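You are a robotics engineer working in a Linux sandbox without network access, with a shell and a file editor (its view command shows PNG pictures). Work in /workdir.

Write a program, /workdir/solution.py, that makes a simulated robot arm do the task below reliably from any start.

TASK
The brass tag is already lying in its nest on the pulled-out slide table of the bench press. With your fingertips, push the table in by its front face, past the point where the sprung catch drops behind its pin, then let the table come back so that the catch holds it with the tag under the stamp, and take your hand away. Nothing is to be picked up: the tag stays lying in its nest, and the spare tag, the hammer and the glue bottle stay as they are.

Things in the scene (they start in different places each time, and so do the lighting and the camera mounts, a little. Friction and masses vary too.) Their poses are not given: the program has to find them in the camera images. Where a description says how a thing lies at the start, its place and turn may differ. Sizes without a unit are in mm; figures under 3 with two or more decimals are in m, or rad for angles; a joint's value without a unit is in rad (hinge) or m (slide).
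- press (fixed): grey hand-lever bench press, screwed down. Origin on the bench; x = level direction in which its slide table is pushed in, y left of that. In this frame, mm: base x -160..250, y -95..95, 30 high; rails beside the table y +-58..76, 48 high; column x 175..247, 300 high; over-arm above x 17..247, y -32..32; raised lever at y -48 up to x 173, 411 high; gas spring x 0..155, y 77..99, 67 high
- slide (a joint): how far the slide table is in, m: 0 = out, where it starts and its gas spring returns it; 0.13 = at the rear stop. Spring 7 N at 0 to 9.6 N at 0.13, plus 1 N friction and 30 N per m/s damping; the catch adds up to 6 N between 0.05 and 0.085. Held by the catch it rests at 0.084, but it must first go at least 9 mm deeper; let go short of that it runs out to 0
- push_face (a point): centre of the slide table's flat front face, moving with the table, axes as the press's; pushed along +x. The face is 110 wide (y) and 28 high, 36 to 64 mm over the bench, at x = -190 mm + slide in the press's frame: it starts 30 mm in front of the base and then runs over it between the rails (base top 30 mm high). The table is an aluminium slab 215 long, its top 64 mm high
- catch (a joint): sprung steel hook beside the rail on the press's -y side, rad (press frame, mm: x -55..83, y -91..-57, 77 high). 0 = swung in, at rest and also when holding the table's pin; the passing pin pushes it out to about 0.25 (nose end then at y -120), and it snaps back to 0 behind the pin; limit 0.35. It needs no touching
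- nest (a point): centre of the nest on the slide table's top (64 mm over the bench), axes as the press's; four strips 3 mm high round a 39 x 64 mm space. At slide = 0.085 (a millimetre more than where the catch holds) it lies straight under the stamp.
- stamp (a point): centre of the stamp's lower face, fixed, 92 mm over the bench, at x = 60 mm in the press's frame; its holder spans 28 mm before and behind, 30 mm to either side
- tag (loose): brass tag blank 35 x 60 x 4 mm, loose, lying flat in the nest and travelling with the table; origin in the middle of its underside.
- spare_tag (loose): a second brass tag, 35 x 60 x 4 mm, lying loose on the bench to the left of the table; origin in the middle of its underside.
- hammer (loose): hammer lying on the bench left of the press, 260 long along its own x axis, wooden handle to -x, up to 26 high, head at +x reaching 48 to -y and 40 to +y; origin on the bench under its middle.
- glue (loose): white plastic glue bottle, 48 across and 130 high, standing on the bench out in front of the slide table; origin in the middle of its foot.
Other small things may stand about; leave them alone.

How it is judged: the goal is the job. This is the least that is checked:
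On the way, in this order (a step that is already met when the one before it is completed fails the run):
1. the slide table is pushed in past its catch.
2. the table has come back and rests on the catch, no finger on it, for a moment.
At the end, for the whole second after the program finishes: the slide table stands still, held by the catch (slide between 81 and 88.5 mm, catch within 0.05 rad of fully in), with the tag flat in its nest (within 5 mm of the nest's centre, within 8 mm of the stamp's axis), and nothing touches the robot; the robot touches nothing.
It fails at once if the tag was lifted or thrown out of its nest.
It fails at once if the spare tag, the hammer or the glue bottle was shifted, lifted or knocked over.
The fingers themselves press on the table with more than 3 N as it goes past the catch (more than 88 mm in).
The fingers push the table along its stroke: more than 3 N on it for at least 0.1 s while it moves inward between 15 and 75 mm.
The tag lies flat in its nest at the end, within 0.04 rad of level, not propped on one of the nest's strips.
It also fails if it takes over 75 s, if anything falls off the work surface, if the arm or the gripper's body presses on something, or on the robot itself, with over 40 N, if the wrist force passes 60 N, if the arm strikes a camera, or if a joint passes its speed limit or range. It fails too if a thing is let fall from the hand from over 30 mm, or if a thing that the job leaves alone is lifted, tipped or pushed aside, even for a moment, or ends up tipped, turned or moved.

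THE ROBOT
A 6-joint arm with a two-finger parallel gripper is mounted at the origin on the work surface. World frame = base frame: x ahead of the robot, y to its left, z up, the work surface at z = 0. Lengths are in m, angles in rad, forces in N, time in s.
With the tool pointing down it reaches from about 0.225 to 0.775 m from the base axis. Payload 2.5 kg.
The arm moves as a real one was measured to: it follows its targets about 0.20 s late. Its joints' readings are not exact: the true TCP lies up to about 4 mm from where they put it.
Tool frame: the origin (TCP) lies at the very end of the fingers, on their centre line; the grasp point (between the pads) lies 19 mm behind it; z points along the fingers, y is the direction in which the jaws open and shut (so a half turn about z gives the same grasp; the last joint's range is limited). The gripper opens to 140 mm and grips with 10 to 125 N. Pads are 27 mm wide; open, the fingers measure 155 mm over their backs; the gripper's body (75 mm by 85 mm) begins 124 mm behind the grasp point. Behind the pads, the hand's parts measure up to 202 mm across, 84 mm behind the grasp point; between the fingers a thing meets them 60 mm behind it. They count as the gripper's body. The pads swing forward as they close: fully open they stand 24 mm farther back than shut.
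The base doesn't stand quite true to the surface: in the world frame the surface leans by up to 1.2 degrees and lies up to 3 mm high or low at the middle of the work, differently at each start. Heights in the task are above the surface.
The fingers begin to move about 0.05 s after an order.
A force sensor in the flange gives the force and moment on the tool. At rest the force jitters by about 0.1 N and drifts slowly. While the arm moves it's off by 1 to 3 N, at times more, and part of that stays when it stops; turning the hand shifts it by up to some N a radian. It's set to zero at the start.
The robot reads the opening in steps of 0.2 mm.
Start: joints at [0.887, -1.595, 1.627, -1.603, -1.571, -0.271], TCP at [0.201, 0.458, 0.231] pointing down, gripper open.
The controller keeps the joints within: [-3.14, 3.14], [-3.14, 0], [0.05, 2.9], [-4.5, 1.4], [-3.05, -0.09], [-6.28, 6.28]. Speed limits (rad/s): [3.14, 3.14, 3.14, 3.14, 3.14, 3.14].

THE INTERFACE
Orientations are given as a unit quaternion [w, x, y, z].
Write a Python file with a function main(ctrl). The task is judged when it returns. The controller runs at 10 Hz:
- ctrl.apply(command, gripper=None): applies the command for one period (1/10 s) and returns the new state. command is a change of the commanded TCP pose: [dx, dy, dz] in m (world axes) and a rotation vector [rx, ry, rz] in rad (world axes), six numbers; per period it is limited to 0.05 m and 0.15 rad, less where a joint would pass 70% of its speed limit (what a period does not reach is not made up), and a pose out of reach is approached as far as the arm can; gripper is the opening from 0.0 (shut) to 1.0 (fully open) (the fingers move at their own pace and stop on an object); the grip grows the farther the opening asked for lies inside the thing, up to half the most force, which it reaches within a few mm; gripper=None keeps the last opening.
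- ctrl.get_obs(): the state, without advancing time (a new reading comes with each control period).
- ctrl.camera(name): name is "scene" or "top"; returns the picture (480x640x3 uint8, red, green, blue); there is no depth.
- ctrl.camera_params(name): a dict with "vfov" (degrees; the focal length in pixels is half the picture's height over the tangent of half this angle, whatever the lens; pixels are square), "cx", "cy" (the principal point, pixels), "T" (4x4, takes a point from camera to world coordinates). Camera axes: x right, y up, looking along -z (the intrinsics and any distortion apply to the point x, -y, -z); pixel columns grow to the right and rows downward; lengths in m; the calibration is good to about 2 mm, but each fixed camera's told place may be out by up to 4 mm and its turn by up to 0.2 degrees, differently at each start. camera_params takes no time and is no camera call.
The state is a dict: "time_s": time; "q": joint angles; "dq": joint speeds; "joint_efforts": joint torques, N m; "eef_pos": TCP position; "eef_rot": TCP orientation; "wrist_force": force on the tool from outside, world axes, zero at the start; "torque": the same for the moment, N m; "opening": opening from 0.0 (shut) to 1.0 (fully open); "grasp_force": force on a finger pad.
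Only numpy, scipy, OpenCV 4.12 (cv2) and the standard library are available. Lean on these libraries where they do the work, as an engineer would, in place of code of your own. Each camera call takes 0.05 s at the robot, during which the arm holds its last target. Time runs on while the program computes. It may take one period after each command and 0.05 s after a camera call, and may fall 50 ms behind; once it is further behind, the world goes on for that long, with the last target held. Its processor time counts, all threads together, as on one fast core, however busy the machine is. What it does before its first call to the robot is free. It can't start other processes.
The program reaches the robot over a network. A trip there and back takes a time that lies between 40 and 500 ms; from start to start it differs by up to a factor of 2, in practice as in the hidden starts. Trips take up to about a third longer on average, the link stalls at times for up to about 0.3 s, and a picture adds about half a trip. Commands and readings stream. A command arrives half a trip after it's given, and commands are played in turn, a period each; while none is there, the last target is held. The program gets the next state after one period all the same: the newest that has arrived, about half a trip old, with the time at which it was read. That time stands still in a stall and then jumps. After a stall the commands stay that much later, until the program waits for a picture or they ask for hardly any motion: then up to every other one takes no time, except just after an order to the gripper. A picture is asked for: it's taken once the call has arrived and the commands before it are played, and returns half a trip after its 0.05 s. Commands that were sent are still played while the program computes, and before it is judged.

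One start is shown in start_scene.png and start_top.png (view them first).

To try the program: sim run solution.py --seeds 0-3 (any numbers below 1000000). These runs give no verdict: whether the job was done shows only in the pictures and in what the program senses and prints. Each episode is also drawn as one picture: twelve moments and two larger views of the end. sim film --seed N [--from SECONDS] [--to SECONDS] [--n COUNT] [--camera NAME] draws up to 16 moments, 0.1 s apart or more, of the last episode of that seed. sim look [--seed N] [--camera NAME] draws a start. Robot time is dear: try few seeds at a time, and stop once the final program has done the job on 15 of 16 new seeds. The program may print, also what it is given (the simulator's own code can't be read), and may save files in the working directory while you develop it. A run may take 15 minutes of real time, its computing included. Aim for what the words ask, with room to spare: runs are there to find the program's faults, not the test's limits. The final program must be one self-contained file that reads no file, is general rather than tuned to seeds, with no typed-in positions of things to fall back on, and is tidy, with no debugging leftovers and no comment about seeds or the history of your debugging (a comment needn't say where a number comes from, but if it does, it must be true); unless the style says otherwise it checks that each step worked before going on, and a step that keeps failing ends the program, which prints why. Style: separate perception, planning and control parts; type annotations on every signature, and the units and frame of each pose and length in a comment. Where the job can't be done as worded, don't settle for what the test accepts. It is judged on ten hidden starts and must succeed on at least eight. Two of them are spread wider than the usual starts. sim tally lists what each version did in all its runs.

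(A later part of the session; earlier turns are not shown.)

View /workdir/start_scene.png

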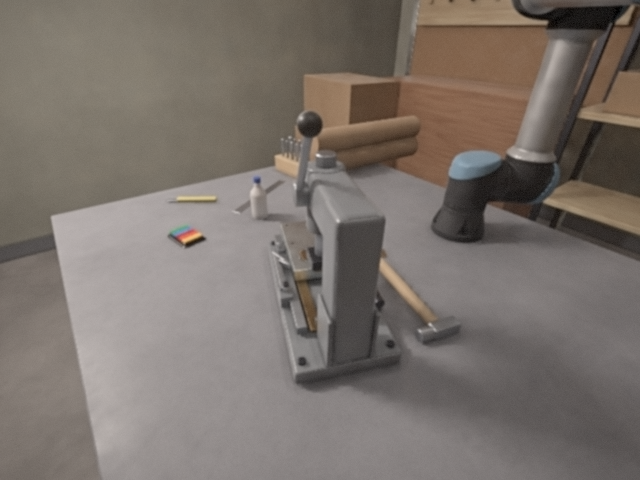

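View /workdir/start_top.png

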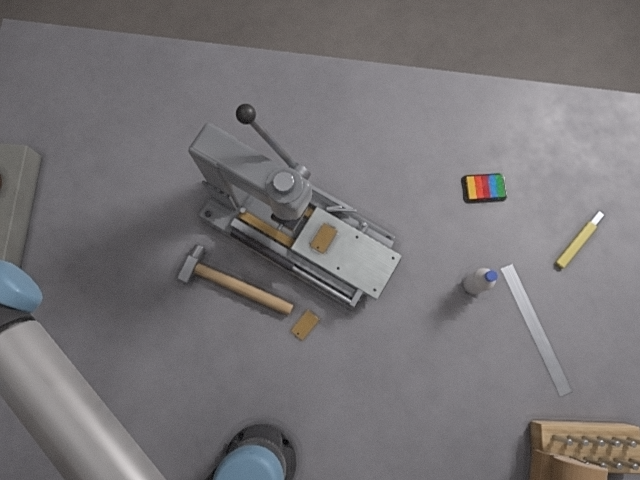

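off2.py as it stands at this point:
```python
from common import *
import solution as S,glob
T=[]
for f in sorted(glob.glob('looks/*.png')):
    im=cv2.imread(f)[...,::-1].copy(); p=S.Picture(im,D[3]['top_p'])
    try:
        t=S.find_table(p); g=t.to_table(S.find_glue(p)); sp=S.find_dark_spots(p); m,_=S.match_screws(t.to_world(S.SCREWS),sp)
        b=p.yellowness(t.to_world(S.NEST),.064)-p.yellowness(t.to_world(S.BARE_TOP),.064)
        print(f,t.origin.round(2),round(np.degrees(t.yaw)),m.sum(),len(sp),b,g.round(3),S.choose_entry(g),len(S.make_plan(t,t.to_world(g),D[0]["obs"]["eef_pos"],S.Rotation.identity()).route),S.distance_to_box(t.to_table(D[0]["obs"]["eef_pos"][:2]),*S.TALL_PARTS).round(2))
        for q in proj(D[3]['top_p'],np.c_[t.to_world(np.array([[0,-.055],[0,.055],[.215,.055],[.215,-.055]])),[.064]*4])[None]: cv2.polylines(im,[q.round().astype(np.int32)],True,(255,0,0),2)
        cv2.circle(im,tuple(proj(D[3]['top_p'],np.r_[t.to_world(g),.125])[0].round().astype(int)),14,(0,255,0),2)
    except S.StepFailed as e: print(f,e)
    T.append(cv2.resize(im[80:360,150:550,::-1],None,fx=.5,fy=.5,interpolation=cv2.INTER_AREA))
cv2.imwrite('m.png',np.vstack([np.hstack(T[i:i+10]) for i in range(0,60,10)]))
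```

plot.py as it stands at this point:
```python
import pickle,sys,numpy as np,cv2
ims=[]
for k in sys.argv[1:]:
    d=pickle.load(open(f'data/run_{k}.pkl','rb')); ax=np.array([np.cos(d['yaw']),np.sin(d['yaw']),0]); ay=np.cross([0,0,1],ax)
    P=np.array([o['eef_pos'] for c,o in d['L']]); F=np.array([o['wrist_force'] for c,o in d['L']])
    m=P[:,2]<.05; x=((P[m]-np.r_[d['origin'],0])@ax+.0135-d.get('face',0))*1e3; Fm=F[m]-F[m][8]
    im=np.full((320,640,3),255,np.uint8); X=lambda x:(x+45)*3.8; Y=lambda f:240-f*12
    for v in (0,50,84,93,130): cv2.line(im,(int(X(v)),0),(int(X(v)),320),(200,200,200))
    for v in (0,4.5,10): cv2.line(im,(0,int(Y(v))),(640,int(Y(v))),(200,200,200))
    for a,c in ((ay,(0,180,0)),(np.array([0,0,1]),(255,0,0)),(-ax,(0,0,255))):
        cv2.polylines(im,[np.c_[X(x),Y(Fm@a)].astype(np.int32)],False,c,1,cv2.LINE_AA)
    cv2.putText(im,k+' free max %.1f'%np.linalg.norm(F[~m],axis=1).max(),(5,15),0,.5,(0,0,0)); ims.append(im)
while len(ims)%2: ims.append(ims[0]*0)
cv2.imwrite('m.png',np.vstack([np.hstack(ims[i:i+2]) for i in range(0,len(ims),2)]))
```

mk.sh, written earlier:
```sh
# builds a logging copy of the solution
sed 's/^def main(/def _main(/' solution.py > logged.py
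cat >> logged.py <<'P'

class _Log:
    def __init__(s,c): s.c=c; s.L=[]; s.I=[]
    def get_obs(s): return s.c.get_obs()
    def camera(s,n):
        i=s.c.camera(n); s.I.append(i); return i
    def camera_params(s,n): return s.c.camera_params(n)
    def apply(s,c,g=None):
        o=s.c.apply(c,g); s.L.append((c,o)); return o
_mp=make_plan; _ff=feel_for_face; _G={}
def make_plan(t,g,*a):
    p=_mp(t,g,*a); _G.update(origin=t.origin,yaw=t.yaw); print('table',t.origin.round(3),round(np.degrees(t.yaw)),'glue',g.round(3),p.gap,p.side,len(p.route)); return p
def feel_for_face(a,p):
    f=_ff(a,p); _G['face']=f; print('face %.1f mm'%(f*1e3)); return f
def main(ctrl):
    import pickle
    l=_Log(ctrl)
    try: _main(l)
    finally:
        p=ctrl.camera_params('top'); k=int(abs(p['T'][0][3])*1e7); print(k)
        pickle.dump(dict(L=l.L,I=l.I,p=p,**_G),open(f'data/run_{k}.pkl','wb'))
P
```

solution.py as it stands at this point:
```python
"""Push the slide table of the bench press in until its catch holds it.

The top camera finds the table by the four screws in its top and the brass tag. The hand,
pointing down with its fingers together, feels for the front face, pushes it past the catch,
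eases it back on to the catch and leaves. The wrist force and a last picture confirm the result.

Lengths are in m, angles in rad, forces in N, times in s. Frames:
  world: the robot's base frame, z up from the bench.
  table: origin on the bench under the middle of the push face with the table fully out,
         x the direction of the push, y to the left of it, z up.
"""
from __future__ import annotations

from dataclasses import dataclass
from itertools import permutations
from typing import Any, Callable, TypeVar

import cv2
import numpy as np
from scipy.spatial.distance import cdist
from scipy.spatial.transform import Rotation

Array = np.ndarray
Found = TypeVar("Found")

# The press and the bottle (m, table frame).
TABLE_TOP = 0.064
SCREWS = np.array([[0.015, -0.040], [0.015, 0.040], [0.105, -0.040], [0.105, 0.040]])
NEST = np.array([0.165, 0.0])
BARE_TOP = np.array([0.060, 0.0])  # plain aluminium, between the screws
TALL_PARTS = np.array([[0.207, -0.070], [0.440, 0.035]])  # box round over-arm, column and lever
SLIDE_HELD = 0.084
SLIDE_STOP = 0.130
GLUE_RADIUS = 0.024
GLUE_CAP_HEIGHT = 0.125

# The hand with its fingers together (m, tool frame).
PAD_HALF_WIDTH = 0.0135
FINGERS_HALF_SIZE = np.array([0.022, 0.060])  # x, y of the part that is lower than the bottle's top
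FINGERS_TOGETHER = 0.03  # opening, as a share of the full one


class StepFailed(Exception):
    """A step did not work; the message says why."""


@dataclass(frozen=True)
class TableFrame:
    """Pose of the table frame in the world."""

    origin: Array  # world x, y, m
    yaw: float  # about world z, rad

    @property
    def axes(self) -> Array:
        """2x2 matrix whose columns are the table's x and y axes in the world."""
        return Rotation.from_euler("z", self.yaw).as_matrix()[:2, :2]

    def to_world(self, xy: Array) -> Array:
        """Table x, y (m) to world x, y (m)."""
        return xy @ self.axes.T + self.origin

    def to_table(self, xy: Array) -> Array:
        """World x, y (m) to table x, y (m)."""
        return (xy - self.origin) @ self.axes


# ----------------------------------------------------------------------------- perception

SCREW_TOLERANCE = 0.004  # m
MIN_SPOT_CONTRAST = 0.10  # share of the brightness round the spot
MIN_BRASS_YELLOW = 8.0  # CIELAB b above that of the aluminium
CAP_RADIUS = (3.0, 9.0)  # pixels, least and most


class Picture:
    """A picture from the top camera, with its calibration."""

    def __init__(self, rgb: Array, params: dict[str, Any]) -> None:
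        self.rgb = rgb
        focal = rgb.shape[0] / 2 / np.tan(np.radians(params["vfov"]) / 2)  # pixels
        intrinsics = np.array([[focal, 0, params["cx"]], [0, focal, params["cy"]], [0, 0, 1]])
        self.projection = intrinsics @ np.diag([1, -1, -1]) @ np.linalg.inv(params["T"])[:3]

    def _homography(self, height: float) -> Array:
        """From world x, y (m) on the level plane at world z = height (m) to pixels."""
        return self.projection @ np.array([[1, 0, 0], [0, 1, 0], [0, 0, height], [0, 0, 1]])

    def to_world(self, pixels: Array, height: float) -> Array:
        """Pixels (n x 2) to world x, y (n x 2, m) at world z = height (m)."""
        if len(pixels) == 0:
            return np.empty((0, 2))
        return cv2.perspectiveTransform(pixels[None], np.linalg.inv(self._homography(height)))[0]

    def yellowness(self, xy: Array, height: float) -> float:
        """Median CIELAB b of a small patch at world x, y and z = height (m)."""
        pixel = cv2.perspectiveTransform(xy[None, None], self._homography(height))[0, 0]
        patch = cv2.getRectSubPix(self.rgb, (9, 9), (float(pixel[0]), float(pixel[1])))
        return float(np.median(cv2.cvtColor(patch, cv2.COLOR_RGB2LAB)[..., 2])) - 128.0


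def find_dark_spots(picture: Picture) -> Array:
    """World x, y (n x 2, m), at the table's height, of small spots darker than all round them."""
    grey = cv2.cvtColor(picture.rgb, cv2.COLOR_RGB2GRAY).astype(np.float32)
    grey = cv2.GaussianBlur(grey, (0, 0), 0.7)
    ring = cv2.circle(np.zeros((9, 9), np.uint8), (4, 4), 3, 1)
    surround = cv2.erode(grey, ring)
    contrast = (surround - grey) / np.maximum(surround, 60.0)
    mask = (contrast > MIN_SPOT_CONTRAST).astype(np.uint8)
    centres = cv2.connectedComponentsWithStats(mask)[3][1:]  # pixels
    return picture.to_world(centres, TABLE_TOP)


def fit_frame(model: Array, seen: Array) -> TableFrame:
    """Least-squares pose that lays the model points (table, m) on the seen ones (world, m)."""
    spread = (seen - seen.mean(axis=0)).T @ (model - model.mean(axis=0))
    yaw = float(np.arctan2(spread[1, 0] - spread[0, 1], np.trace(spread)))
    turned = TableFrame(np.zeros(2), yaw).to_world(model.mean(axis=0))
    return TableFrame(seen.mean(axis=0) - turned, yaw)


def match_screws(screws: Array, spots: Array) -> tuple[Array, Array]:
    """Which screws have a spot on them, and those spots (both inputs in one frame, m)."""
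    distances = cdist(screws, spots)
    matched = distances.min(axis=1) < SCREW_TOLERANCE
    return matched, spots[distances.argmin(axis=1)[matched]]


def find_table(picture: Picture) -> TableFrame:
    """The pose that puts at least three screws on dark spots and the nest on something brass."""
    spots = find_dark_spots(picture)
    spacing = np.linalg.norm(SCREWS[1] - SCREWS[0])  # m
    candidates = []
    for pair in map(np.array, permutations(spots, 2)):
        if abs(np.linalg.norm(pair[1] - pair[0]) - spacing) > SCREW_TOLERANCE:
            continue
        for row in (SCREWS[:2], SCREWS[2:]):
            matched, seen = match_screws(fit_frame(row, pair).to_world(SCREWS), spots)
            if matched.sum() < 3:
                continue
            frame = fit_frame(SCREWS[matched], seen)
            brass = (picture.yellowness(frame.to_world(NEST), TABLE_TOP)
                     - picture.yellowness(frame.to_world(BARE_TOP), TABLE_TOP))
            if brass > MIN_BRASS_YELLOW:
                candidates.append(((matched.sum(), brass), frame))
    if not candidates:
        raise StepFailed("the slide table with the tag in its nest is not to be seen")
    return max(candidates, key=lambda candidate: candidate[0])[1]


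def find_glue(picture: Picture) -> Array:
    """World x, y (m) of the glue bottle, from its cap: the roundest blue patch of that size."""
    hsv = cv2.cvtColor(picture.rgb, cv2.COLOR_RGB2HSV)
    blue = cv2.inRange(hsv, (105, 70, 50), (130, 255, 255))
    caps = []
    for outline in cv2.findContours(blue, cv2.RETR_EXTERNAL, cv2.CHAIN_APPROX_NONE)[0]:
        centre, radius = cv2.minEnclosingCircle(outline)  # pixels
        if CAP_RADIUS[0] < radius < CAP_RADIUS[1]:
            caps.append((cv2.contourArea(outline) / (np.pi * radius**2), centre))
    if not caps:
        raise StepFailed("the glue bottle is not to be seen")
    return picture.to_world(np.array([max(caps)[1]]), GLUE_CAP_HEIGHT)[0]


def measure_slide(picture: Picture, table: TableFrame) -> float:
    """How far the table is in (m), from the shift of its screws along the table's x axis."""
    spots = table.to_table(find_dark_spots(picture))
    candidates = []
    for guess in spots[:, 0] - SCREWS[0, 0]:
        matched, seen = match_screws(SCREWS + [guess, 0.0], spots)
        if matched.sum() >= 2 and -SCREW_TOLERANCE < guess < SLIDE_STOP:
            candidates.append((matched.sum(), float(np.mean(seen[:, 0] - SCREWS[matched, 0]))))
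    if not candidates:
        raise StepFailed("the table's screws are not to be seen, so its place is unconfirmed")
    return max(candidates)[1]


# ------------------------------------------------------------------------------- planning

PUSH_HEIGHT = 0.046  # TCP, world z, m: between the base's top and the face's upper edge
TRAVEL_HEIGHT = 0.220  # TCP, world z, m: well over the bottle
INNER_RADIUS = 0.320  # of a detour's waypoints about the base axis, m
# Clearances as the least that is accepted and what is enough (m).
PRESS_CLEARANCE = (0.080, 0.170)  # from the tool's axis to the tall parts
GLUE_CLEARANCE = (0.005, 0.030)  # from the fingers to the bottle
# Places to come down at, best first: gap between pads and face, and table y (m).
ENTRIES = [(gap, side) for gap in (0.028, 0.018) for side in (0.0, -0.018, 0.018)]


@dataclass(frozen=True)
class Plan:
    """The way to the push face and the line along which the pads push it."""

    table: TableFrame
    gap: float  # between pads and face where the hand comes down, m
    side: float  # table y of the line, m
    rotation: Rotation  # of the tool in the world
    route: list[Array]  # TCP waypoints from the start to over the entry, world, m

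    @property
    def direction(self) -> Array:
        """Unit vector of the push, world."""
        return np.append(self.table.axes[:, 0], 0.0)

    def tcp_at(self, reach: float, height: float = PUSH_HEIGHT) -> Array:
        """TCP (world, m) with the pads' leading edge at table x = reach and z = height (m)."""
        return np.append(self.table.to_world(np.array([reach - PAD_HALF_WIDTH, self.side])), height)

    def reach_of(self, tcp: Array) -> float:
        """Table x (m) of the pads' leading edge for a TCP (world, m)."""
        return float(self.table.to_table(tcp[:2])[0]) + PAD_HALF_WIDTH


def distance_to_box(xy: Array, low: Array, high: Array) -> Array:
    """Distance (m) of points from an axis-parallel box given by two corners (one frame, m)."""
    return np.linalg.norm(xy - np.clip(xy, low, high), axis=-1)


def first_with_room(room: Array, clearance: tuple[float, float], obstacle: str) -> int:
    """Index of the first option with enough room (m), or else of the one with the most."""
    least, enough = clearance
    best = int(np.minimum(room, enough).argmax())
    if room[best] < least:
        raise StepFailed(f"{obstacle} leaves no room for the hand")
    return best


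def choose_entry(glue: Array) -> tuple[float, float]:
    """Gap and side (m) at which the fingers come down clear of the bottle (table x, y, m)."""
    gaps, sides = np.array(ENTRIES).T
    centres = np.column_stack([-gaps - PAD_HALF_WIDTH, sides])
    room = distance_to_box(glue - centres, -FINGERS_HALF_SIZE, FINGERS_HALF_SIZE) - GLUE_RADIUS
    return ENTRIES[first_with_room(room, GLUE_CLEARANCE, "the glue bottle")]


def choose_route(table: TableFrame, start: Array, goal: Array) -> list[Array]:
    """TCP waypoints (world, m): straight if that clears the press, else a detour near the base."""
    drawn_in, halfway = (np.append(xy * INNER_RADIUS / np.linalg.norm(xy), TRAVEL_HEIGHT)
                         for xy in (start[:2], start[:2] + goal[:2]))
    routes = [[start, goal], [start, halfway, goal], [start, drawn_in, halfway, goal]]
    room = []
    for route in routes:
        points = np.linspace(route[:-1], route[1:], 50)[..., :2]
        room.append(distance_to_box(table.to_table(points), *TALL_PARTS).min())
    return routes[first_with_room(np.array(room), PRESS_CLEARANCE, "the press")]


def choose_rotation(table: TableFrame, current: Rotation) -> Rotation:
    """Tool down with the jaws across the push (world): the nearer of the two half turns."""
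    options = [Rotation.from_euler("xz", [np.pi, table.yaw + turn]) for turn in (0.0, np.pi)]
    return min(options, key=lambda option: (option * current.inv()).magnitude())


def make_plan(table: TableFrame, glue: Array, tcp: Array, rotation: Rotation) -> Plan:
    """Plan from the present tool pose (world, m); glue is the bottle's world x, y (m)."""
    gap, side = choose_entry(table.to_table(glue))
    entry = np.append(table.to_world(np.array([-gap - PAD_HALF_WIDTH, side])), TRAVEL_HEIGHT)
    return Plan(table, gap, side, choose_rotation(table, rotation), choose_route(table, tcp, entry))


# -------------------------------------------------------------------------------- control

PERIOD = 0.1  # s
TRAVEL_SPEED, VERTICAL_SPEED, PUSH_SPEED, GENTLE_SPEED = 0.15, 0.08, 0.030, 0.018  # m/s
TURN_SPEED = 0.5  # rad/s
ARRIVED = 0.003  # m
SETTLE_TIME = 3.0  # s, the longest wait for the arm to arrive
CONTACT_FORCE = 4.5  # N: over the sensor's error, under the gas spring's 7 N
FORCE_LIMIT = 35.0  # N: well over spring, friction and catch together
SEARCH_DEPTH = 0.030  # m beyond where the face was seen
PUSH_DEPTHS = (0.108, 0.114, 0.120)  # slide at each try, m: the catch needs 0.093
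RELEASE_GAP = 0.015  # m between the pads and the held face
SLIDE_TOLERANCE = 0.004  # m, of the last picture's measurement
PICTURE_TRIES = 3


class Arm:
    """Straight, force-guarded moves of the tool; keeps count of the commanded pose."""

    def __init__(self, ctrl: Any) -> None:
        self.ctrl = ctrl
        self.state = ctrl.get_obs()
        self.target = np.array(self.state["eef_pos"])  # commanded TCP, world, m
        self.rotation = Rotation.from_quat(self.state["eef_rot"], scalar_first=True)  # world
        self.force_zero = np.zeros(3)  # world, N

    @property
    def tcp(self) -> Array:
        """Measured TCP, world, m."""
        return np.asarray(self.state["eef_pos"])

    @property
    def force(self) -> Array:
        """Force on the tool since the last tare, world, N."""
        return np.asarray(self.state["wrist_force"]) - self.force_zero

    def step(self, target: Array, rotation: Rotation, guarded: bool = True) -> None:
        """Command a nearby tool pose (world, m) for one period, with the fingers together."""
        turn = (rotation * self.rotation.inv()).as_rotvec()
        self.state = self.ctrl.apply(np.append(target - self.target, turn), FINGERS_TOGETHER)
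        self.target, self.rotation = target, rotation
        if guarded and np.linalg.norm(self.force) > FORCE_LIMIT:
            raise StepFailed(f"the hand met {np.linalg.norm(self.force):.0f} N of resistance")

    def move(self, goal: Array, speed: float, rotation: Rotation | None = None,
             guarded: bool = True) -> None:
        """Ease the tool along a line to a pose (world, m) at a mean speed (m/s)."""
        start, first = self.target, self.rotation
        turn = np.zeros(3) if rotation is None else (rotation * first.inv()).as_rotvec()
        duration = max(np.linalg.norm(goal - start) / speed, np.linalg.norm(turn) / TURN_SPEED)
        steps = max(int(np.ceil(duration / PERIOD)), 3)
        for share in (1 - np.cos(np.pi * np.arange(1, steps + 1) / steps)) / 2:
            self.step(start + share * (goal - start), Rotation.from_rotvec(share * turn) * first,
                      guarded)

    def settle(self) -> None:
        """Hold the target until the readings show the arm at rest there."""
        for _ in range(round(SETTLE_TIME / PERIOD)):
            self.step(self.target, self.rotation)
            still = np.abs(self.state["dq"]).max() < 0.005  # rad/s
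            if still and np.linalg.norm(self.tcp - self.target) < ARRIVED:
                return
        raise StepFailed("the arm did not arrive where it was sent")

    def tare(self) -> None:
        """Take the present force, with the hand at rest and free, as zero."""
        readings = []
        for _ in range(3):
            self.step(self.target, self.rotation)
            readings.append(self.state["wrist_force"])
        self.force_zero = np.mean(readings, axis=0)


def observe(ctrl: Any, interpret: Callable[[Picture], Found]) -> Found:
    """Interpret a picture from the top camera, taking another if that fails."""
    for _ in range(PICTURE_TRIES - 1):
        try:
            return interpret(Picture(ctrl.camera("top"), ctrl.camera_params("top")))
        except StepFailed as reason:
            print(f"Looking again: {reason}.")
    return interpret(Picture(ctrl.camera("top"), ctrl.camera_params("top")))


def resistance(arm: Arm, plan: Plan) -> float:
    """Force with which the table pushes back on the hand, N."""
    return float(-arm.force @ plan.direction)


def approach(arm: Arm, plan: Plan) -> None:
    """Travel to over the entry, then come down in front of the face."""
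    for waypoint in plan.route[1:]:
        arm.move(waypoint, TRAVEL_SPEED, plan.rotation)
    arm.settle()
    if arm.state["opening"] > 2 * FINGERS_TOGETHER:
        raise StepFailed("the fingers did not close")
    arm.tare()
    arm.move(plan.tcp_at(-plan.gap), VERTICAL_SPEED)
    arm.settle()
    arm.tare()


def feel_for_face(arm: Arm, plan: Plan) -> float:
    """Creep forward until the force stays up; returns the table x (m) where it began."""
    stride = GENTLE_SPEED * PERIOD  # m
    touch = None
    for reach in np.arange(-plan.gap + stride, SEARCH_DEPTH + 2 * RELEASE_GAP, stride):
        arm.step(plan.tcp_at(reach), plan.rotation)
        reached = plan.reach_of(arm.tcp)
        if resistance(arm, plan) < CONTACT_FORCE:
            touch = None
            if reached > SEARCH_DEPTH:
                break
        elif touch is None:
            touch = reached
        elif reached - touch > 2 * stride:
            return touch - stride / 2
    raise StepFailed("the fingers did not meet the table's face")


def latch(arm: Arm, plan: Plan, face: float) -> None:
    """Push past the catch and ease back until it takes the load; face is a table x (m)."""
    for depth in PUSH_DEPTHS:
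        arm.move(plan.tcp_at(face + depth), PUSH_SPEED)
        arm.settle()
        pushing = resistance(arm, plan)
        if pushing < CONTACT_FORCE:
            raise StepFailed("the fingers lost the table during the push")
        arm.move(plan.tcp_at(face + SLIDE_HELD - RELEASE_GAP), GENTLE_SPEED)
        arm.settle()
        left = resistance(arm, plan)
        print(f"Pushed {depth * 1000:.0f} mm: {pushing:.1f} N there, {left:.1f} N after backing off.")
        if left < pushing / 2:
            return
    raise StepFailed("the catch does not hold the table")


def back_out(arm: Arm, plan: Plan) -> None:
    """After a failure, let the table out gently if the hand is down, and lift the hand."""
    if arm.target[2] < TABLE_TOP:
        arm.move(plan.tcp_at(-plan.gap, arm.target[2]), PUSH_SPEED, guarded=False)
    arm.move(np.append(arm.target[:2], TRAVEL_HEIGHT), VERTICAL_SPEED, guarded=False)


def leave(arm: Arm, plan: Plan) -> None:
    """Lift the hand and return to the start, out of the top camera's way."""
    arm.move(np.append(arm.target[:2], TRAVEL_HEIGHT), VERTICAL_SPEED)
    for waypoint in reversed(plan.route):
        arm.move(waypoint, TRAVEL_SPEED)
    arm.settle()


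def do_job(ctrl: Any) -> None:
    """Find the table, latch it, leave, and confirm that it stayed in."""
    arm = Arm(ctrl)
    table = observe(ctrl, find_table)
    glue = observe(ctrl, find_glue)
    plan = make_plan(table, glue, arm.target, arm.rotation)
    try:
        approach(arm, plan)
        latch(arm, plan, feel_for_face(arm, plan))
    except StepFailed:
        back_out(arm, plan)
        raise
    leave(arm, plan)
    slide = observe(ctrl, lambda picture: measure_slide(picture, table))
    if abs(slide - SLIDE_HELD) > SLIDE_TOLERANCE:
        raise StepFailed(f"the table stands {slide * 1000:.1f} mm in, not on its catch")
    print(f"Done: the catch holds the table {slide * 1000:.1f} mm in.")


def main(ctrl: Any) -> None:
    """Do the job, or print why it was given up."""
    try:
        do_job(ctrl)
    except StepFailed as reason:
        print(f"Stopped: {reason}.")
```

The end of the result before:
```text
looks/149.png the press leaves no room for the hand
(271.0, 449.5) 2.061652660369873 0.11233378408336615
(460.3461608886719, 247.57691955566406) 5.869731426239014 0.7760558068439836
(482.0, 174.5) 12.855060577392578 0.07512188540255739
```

```bash
cd /workdir; python3 - <<'E'
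s=open('solution.py').read()
a=s.index('def distance_to_box'); b=s.index('def choose_rotation')
s=s[:a]+'''def choose_entry(glue: Array) -> tuple[float, float]:
    """Gap and side (m) at which the fingers come down clear of the bottle (table x, y, m)."""
    gaps, sides = np.array(ENTRIES).T
    offsets = np.abs(glue - np.column_stack([-gaps - PAD_HALF_WIDTH, sides]))
    room = np.linalg.norm(np.maximum(offsets - FINGERS_HALF_SIZE, 0.0), axis=1) - GLUE_RADIUS
    best = int(np.minimum(room, AMPLE_ROOM).argmax())
    if room[best] < LEAST_ROOM:
        raise StepFailed("the glue bottle leaves no room for the hand in front of the table")
    return ENTRIES[best]


def choose_route(start: Array, goal: Array) -> list[Array]:
    """TCP waypoints (world, m): straight up, across over the press, and down to the goal."""
    within_reach = goal[:2] * min(1.0, CROSSING_REACH / np.linalg.norm(goal[:2]))
    return [np.append(start[:2], CROSSING_HEIGHT), np.append(within_reach, CROSSING_HEIGHT), goal]


'''+s[b:]
a=s.index('TRAVEL_HEIGHT = '); b=s.index('# Places to come down')
s=s[:a]+'''HOVER_HEIGHT = 0.220  # TCP, world z, m: well over the bottle
CROSSING_HEIGHT = PRESS_HEIGHT + 0.060  # TCP, world z, m
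CROSSING_REACH = 0.500  # m from the base axis, easily reached at that height
LEAST_ROOM, AMPLE_ROOM = 0.005, 0.030  # between the fingers and the bottle, m
'''+s[b:]
s=s.replace('TRAVEL_HEIGHT','HOVER_HEIGHT').replace("choose_route(table, tcp, entry)","choose_route(tcp, entry)")
a=s.index('TALL_PARTS = '); b=s.index('SLIDE_HELD =')
s=s[:a]+"PRESS_HEIGHT = 0.411  # top of the raised lever\n"+s[b:]
s=s.replace('''    for waypoint in plan.route[1:]:
        arm.move(waypoint, TRAVEL_SPEED, plan.rotation)
''','''    arm.move(plan.route[0], TRAVEL_SPEED)
    for waypoint in plan.route[1:]:
        arm.move(waypoint, TRAVEL_SPEED, plan.rotation)
''')
s=s.replace("# TCP waypoints from the start to over the entry","# TCP waypoints from over the start to over the entry").replace("Lift the hand and return to the start, out of","Lift the hand and go back along the route, out of")
s=s.replace("= 0.15, 0.08, 0.030","= 0.18, 0.08, 0.030")
open('solution.py','w').write(s)
E
sed -i 's/,S.distance_to_box.*$/)/' off2.py; python3 off2.py | grep -cE "not|room"; sh mk.sh; for s in 116 127 106; do sim run logged.py --seeds $s; done
sed 's/^PUSH_DEPTHS = .*/PUSH_DEPTHS = (0.078, 0.108)/' logged.py > retry_test.py; sim run retry_test.py --seeds 141
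```

```text
0
seed 116: ran (32.09 s, 0.11 s of it while the program computed)
  peaks (forces smoothed over 0.04 s; joint_speed as a share of its limit): {'wrist_N': 13.61, 'joint_speed': 0.32}
  printed:
    table [ 0.7   -0.156] 106 glue [-0.23  0.2 ] 0.028 0.0 3
    face -2.7 mm
    Pushed 108 mm: 10.0 N there, -0.2 N after backing off.
    Done: the catch holds the table 85.2 mm in.
    2391890
seed 116 drawn, picture: /workdir/pics/film_11_116.png
1 run
seed 127: ran (31.15 s, 0.09 s of it while the program computed)
  peaks (forces smoothed over 0.04 s; joint_speed as a share of its limit): {'wrist_N': 14.75, 'joint_speed': 0.32}
  printed:
    table [ 0.527 -0.044] 103 glue [-0.302  0.161] 0.028 0.0 3
    face -2.1 mm
    Pushed 108 mm: 10.3 N there, -0.5 N after backing off.
    Done: the catch holds the table 84.5 mm in.
    2153511
seed 127 drawn, picture: /workdir/pics/film_12_127.png
1 run
seed 106: ran (33.77 s, 0.12 s of it while the program computed)
  peaks (forces smoothed over 0.04 s; joint_speed as a share of its limit): {'wrist_N': 17.12, 'joint_speed': 0.3}
  printed:
    table [ 0.481 -0.281] 75 glue [-0.124 -0.024] 0.028 0.0 3
    face 1.3 mm
    Pushed 108 mm: 10.4 N there, 0.2 N after backing off.
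    Done: the catch holds the table 84.1 mm in.
    2003238
seed 106 drawn, picture: /workdir/pics/film_13_106.png
1 run
seed 141: ran (31.89 s, 0.1 s of it while the program computed)
  peaks (forces smoothed over 0.04 s; joint_speed as a share of its limit): {'wrist_N': 18.65, 'joint_speed': 0.3}
  printed:
    table [0.428 0.062] 57 glue [-0.374 -0.233] 0.028 0.0 3
    face 2.9 mm
    Pushed 78 mm: 11.1 N there, 7.5 N after backing off.
    Pushed 108 mm: 9.8 N there, -0.5 N after backing off.
    Done: the catch holds the table 84.9 mm in.
    2402455
seed 141 drawn, picture: /workdir/pics/film_14_141.png
1 run
```

View /workdir/pics/film_13_106.png

```bash
cd /workdir; python3 plot.py 2391890 2153511 2003238 2402455; sed -n '1,45p;175,260p' solution.py; awk 'length>100' solution.py
```

View /workdir/m.png

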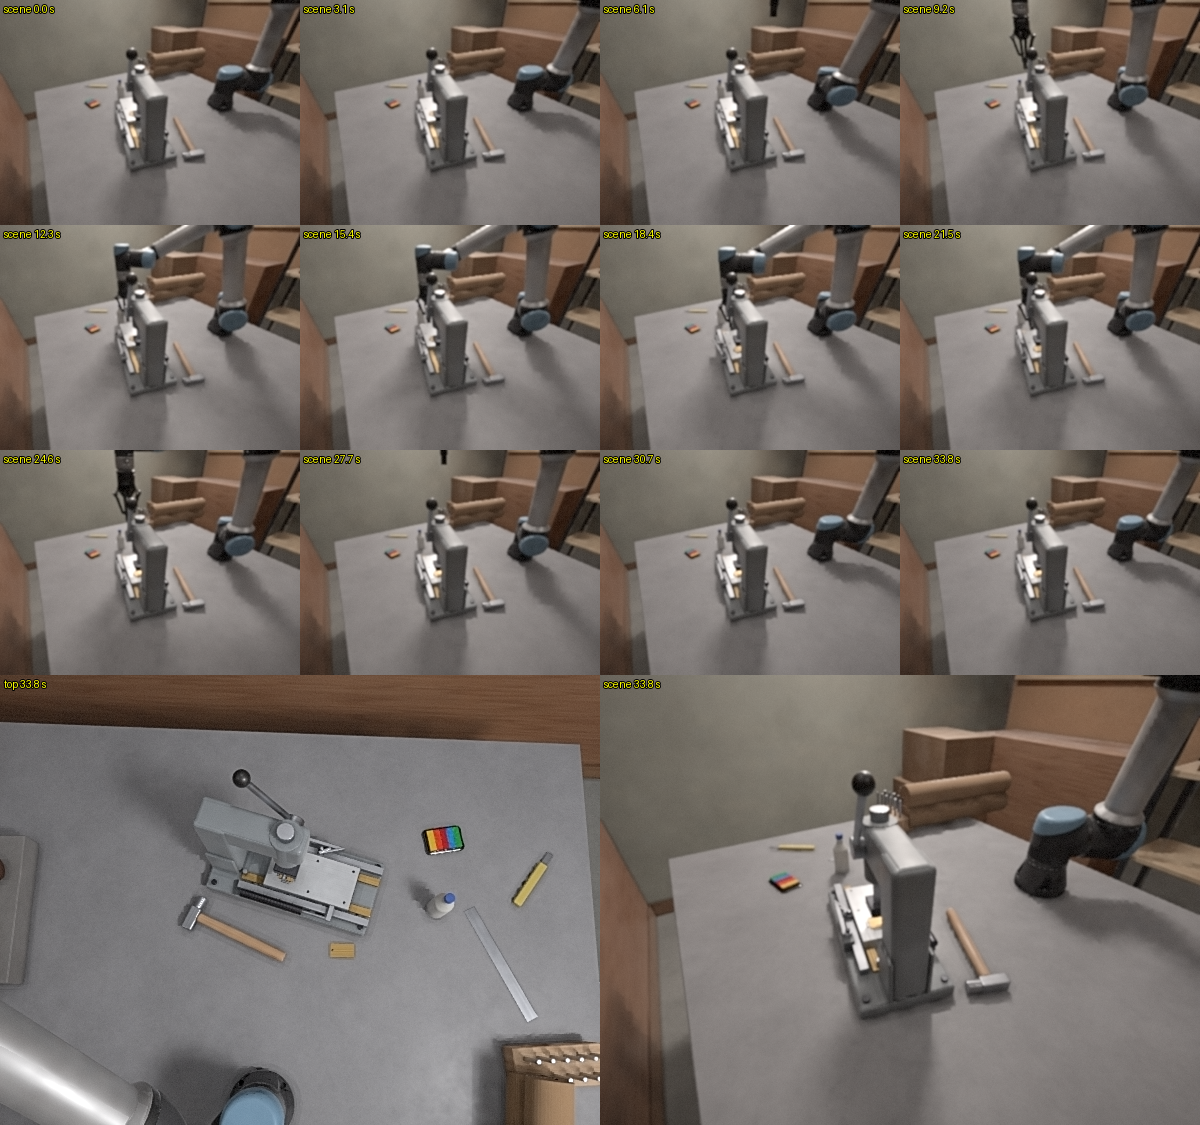

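```text
"""Push the slide table of the bench press in until its catch holds it.

The top camera finds the table by the four screws in its top and the brass tag. The hand,
pointing down with its fingers together, feels for the front face, pushes it past the catch,
eases it back on to the catch and leaves. The wrist force and a last picture confirm the result.

Lengths are in m, angles in rad, forces in N, times in s. Frames:
  world: the robot's base frame, z up from the bench.
  table: origin on the bench under the middle of the push face with the table fully out,
         x the direction of the push, y to the left of it, z up.
"""
from __future__ import annotations

from dataclasses import dataclass
from itertools import permutations
from typing import Any, Callable, TypeVar

import cv2
import numpy as np
from scipy.spatial.distance import cdist
from scipy.spatial.transform import Rotation

Array = np.ndarray
Found = TypeVar("Found")

# The press and the bottle (m, table frame).
TABLE_TOP = 0.064
SCREWS = np.array([[0.015, -0.040], [0.015, 0.040], [0.105, -0.040], [0.105, 0.040]])
NEST = np.array([0.165, 0.0])
BARE_TOP = np.array([0.060, 0.0])  # plain aluminium, between the screws
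PRESS_HEIGHT = 0.411  # top of the raised lever
SLIDE_HELD = 0.084
SLIDE_STOP = 0.130
GLUE_RADIUS = 0.024
GLUE_CAP_HEIGHT = 0.125

# The hand with its fingers together (m, tool frame).
PAD_HALF_WIDTH = 0.0135
FINGERS_HALF_SIZE = np.array([0.022, 0.060])  # x, y of the part that is lower than the bottle's top
FINGERS_TOGETHER = 0.03  # opening, as a share of the full one


class StepFailed(Exception):
    """A step did not work; the message says why."""

    return max(candidates)[1]


# ------------------------------------------------------------------------------- planning

PUSH_HEIGHT = 0.046  # TCP, world z, m: between the base's top and the face's upper edge
HOVER_HEIGHT = 0.220  # TCP, world z, m: well over the bottle
CROSSING_HEIGHT = PRESS_HEIGHT + 0.060  # TCP, world z, m
CROSSING_REACH = 0.500  # m from the base axis, easily reached at that height
LEAST_ROOM, AMPLE_ROOM = 0.005, 0.030  # between the fingers and the bottle, m
# Places to come down at, best first: gap between pads and face, and table y (m).
ENTRIES = [(gap, side) for gap in (0.028, 0.018) for side in (0.0, -0.018, 0.018)]


@dataclass(frozen=True)
class Plan:
    """The way to the push face and the line along which the pads push it."""

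    table: TableFrame
    gap: float  # between pads and face where the hand comes down, m
    side: float  # table y of the line, m
    rotation: Rotation  # of the tool in the world
    route: list[Array]  # TCP waypoints from over the start to over the entry, world, m

    @property
    def direction(self) -> Array:
        """Unit vector of the push, world."""
        return np.append(self.table.axes[:, 0], 0.0)

    def tcp_at(self, reach: float, height: float = PUSH_HEIGHT) -> Array:
        """TCP (world, m) with the pads' leading edge at table x = reach and z = height (m)."""
        return np.append(self.table.to_world(np.array([reach - PAD_HALF_WIDTH, self.side])), height)

    def reach_of(self, tcp: Array) -> float:
        """Table x (m) of the pads' leading edge for a TCP (world, m)."""
        return float(self.table.to_table(tcp[:2])[0]) + PAD_HALF_WIDTH


def choose_entry(glue: Array) -> tuple[float, float]:
    """Gap and side (m) at which the fingers come down clear of the bottle (table x, y, m)."""
    gaps, sides = np.array(ENTRIES).T
    offsets = np.abs(glue - np.column_stack([-gaps - PAD_HALF_WIDTH, sides]))
    room = np.linalg.norm(np.maximum(offsets - FINGERS_HALF_SIZE, 0.0), axis=1) - GLUE_RADIUS
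    best = int(np.minimum(room, AMPLE_ROOM).argmax())
    if room[best] < LEAST_ROOM:
        raise StepFailed("the glue bottle leaves no room for the hand in front of the table")
    return ENTRIES[best]


def choose_route(start: Array, goal: Array) -> list[Array]:
    """TCP waypoints (world, m): straight up, across over the press, and down to the goal."""
    within_reach = goal[:2] * min(1.0, CROSSING_REACH / np.linalg.norm(goal[:2]))
    return [np.append(start[:2], CROSSING_HEIGHT), np.append(within_reach, CROSSING_HEIGHT), goal]


def choose_rotation(table: TableFrame, current: Rotation) -> Rotation:
    """Tool down with the jaws across the push (world): the nearer of the two half turns."""
    options = [Rotation.from_euler("xz", [np.pi, table.yaw + turn]) for turn in (0.0, np.pi)]
    return min(options, key=lambda option: (option * current.inv()).magnitude())


def make_plan(table: TableFrame, glue: Array, tcp: Array, rotation: Rotation) -> Plan:
    """Plan from the present tool pose (world, m); glue is the bottle's world x, y (m)."""
    gap, side = choose_entry(table.to_table(glue))
    entry = np.append(table.to_world(np.array([-gap - PAD_HALF_WIDTH, side])), HOVER_HEIGHT)
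    return Plan(table, gap, side, choose_rotation(table, rotation), choose_route(tcp, entry))


# -------------------------------------------------------------------------------- control

PERIOD = 0.1  # s
TRAVEL_SPEED, VERTICAL_SPEED, PUSH_SPEED, GENTLE_SPEED = 0.18, 0.08, 0.030, 0.018  # m/s
TURN_SPEED = 0.5  # rad/s
ARRIVED = 0.003  # m
SETTLE_TIME = 3.0  # s, the longest wait for the arm to arrive
CONTACT_FORCE = 4.5  # N: over the sensor's error, under the gas spring's 7 N
FORCE_LIMIT = 35.0  # N: well over spring, friction and catch together
SEARCH_DEPTH = 0.030  # m beyond where the face was seen
PUSH_DEPTHS = (0.108, 0.114, 0.120)  # slide at each try, m: the catch needs 0.093
RELEASE_GAP = 0.015  # m between the pads and the held face
SLIDE_TOLERANCE = 0.004  # m, of the last picture's measurement
PICTURE_TRIES = 3


class Arm:
    """Straight, force-guarded moves of the tool; keeps count of the commanded pose."""
        print(f"Pushed {depth * 1000:.0f} mm: {pushing:.1f} N there, {left:.1f} N after backing off.")
```

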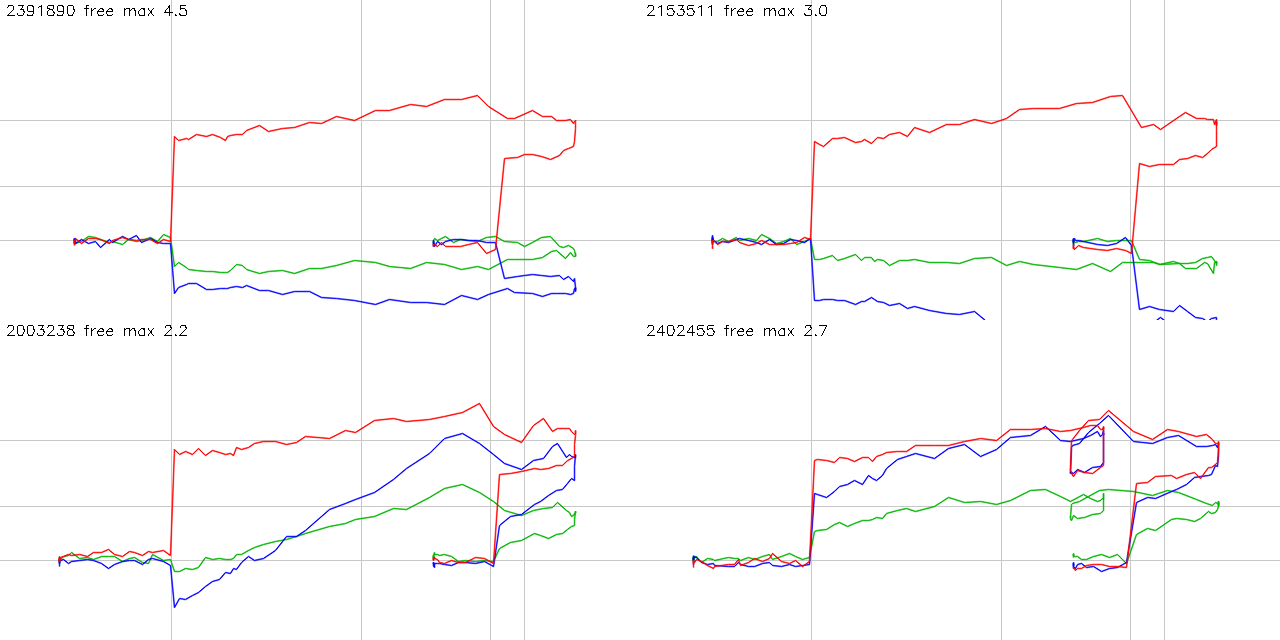

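```bash
cd /workdir; sed -i 's/N there, {left:.1f} N after backing off\./N there, {left:.1f} N once backed off./' solution.py; awk 'length>100' solution.py; sim run solution.py --seeds 2000-2007 | tee f1.txt | grep -v drawn
```

```text
seed 2000: ran (32.46 s, 0.11 s of it while the program computed)
  peaks (forces smoothed over 0.04 s; joint_speed as a share of its limit): {'wrist_N': 16.83, 'joint_speed': 0.3}
  printed:
    Pushed 108 mm: 10.8 N there, -0.4 N once backed off.
    Done: the catch holds the table 84.8 mm in.
seed 2001: ran (31.8 s, 0.11 s of it while the program computed)
  peaks (forces smoothed over 0.04 s; joint_speed as a share of its limit): {'wrist_N': 18.09, 'joint_speed': 0.33}
  printed:
    Pushed 108 mm: 10.5 N there, -0.1 N once backed off.
    Done: the catch holds the table 84.3 mm in.
seed 2002: ran (30.02 s, 0.12 s of it while the program computed)
  peaks (forces smoothed over 0.04 s; joint_speed as a share of its limit): {'wrist_N': 13.01, 'joint_speed': 0.29}
  printed:
    Pushed 108 mm: 10.2 N there, -0.5 N once backed off.
    Done: the catch holds the table 85.0 mm in.
seed 2003: ran (31.66 s, 0.12 s of it while the program computed)
  peaks (forces smoothed over 0.04 s; joint_speed as a share of its limit): {'wrist_N': 18.47, 'joint_speed': 0.33}
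  printed:
    Pushed 108 mm: 10.7 N there, -0.5 N once backed off.
    Done: the catch holds the table 84.4 mm in.
seed 2004: ran (33.37 s, 0.09 s of it while the program computed)
  peaks (forces smoothed over 0.04 s; joint_speed as a share of its limit): {'wrist_N': 12.49, 'joint_speed': 0.31}
  printed:
    Pushed 108 mm: 10.0 N there, -0.2 N once backed off.
    Done: the catch holds the table 85.5 mm in.
seed 2005: ran (31.24 s, 0.12 s of it while the program computed)
  peaks (forces smoothed over 0.04 s; joint_speed as a share of its limit): {'wrist_N': 12.58, 'joint_speed': 0.33}
  printed:
    Pushed 108 mm: 10.1 N there, -0.4 N once backed off.
    Done: the catch holds the table 84.1 mm in.
seed 2006: ran (30.59 s, 0.1 s of it while the program computed)
  peaks (forces smoothed over 0.04 s; joint_speed as a share of its limit): {'wrist_N': 16.11, 'joint_speed': 0.3}
  printed:
    Pushed 108 mm: 9.7 N there, -0.2 N once backed off.
    Done: the catch holds the table 85.0 mm in.
seed 2007: ran (32.29 s, 0.1 s of it while the program computed)
  peaks (forces smoothed over 0.04 s; joint_speed as a share of its limit): {'wrist_N': 12.95, 'joint_speed': 0.3}
  printed:
    Pushed 108 mm: 10.0 N there, 0.1 N once backed off.
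    Done: the catch holds the table 84.8 mm in.
8 run
```

```bash
cd /workdir; sim run solution.py --seeds 2008-2015 | tee f2.txt | grep -v -e drawn -e printed; for s in $(seq 2000 2015); do f=$(sim look --seed $s --camera top | awk '{print $2}'); mv $f data/start_$s.png; done
python3 - <<'E'
import cv2,numpy as np,glob
A=[];B=[]
for s in range(2000,2016):
    f=glob.glob(f'pics/film_*_{s}.png')
    if not f: print('no film',s); continue
    e=cv2.resize(cv2.imread(f[0])[675:1125,:600],(640,480),interpolation=cv2.INTER_CUBIC); b=cv2.imread(f'data/start_{s}.png')
    g=lambda i:cv2.cvtColor(i,cv2.COLOR_BGR2GRAY)
    A.append(e[40:380,90:590]); B.append(np.dstack([g(e),g(e),g(b)])[40:380,90:590])
for n,T in (('m.png',A),('m2.png',B)):
    while len(T)%4: T.append(T[0]*0)
    if T: cv2.imwrite(n,np.vstack([np.hstack(T[i:i+4]) for i in range(0,len(T),4)]))
E
sim tally
```

```text
seed 2008: ran (32.29 s, 0.12 s of it while the program computed)
  peaks (forces smoothed over 0.04 s; joint_speed as a share of its limit): {'wrist_N': 16.34, 'joint_speed': 0.3}
    Pushed 108 mm: 10.5 N there, -0.3 N once backed off.
    Done: the catch holds the table 84.6 mm in.
seed 2009: ran (30.08 s, 0.12 s of it while the program computed)
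  peaks (forces smoothed over 0.04 s; joint_speed as a share of its limit): {'wrist_N': 17.32, 'joint_speed': 0.3}
    Pushed 108 mm: 10.1 N there, -0.1 N once backed off.
    Done: the catch holds the table 85.6 mm in.
seed 2010: ran (31.71 s, 0.11 s of it while the program computed)
  peaks (forces smoothed over 0.04 s; joint_speed as a share of its limit): {'wrist_N': 17.82, 'joint_speed': 0.3}
    Pushed 108 mm: 10.1 N there, -0.3 N once backed off.
    Done: the catch holds the table 85.2 mm in.
seed 2011: ran (31.45 s, 0.11 s of it while the program computed)
  peaks (forces smoothed over 0.04 s; joint_speed as a share of its limit): {'wrist_N': 15.2, 'joint_speed': 0.3}
    Pushed 108 mm: 10.3 N there, 0.0 N once backed off.
    Done: the catch holds the table 85.0 mm in.
seed 2012: ran (32.32 s, 0.11 s of it while the program computed)
  peaks (forces smoothed over 0.04 s; joint_speed as a share of its limit): {'wrist_N': 14.93, 'joint_speed': 0.3}
    Pushed 108 mm: 10.2 N there, -0.3 N once backed off.
    Done: the catch holds the table 84.5 mm in.
seed 2013: ran (32.58 s, 0.11 s of it while the program computed)
  peaks (forces smoothed over 0.04 s; joint_speed as a share of its limit): {'wrist_N': 16.25, 'joint_speed': 0.33}
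    Pushed 108 mm: 10.1 N there, -0.1 N once backed off.
    Done: the catch holds the table 84.9 mm in.
seed 2014: ran (30.74 s, 0.1 s of it while the program computed)
  peaks (forces smoothed over 0.04 s; joint_speed as a share of its limit): {'wrist_N': 17.43, 'joint_speed': 0.3}
    Pushed 108 mm: 10.3 N there, -0.4 N once backed off.
    Done: the catch holds the table 85.6 mm in.
seed 2015: ran (31.76 s, 0.11 s of it while the program computed)
  peaks (forces smoothed over 0.04 s; joint_speed as a share of its limit): {'wrist_N': 17.83, 'joint_speed': 0.34}
    Pushed 108 mm: 10.7 N there, -0.2 N once backed off.
    Done: the catch holds the table 84.9 mm in.
8 run
version 1, cap.py: 8 runs, on seeds 0-7; peak wrist force 0 N, highest fall 0 mm, largest shift of a thing to be left alone 0 mm
version 2, logged.py: 2 runs, on seeds 1,7; peak wrist force 17 N, highest fall 0 mm, largest shift of a thing to be left alone 0 mm
version 3, logged.py: 3 runs, on seeds 106,116,127; peak wrist force 17 N, highest fall 0 mm, largest shift of a thing to be left alone 0 mm
version 4, retry_test.py: 1 runs, on seeds 141; peak wrist force 19 N, highest fall 0 mm, largest shift of a thing to be left alone 0 mm
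version 5, solution.py as it stands: 16 runs, on seeds 2000-2015; peak wrist force 18 N, highest fall 0 mm, largest shift of a thing to be left alone 0 mm
```

View /workdir/m.png

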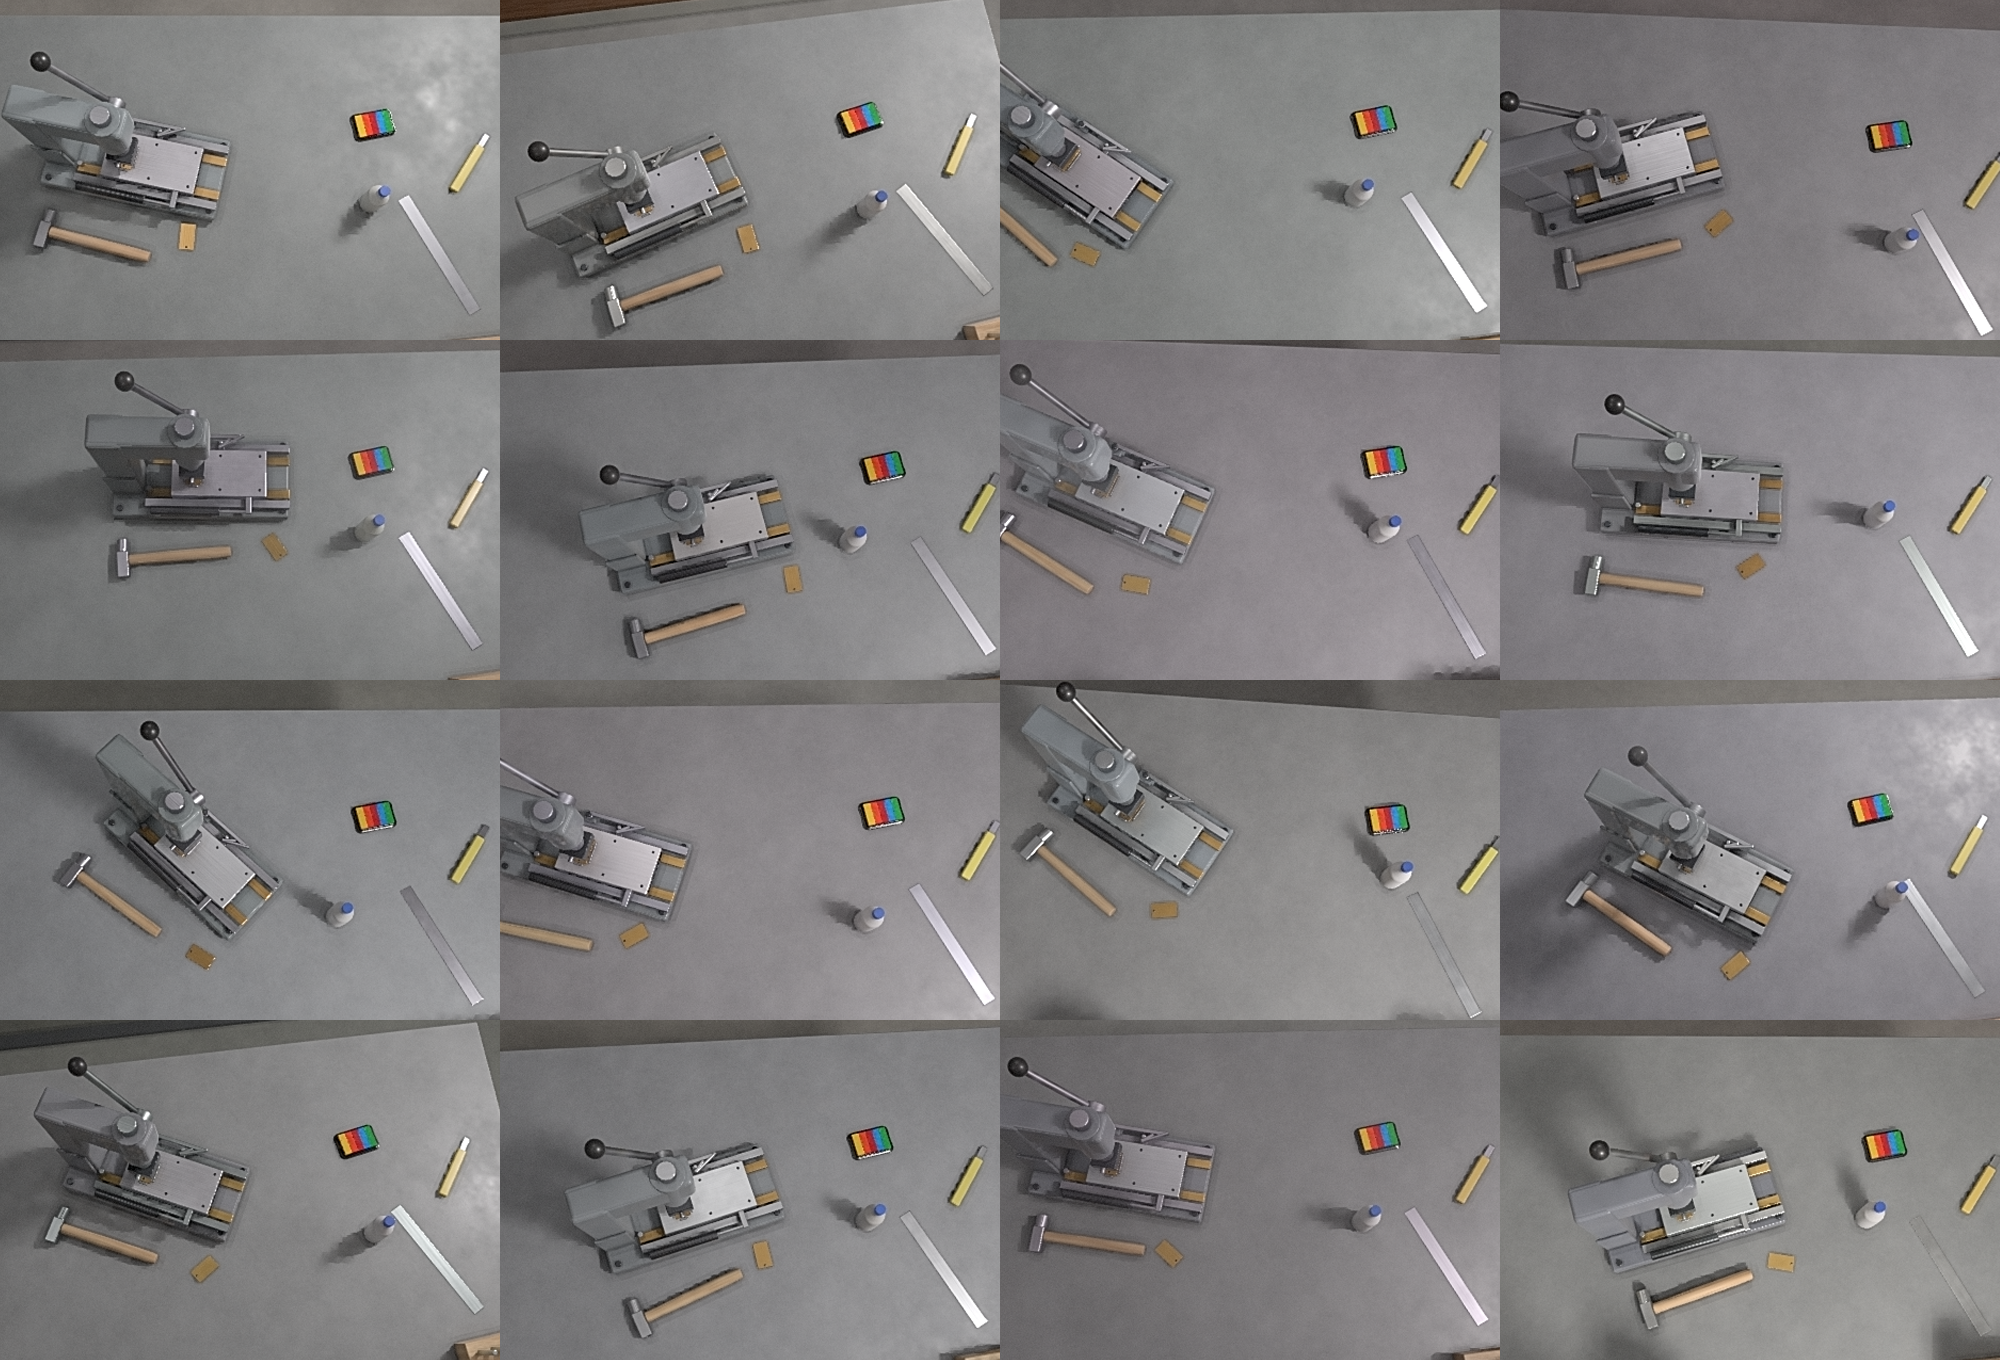

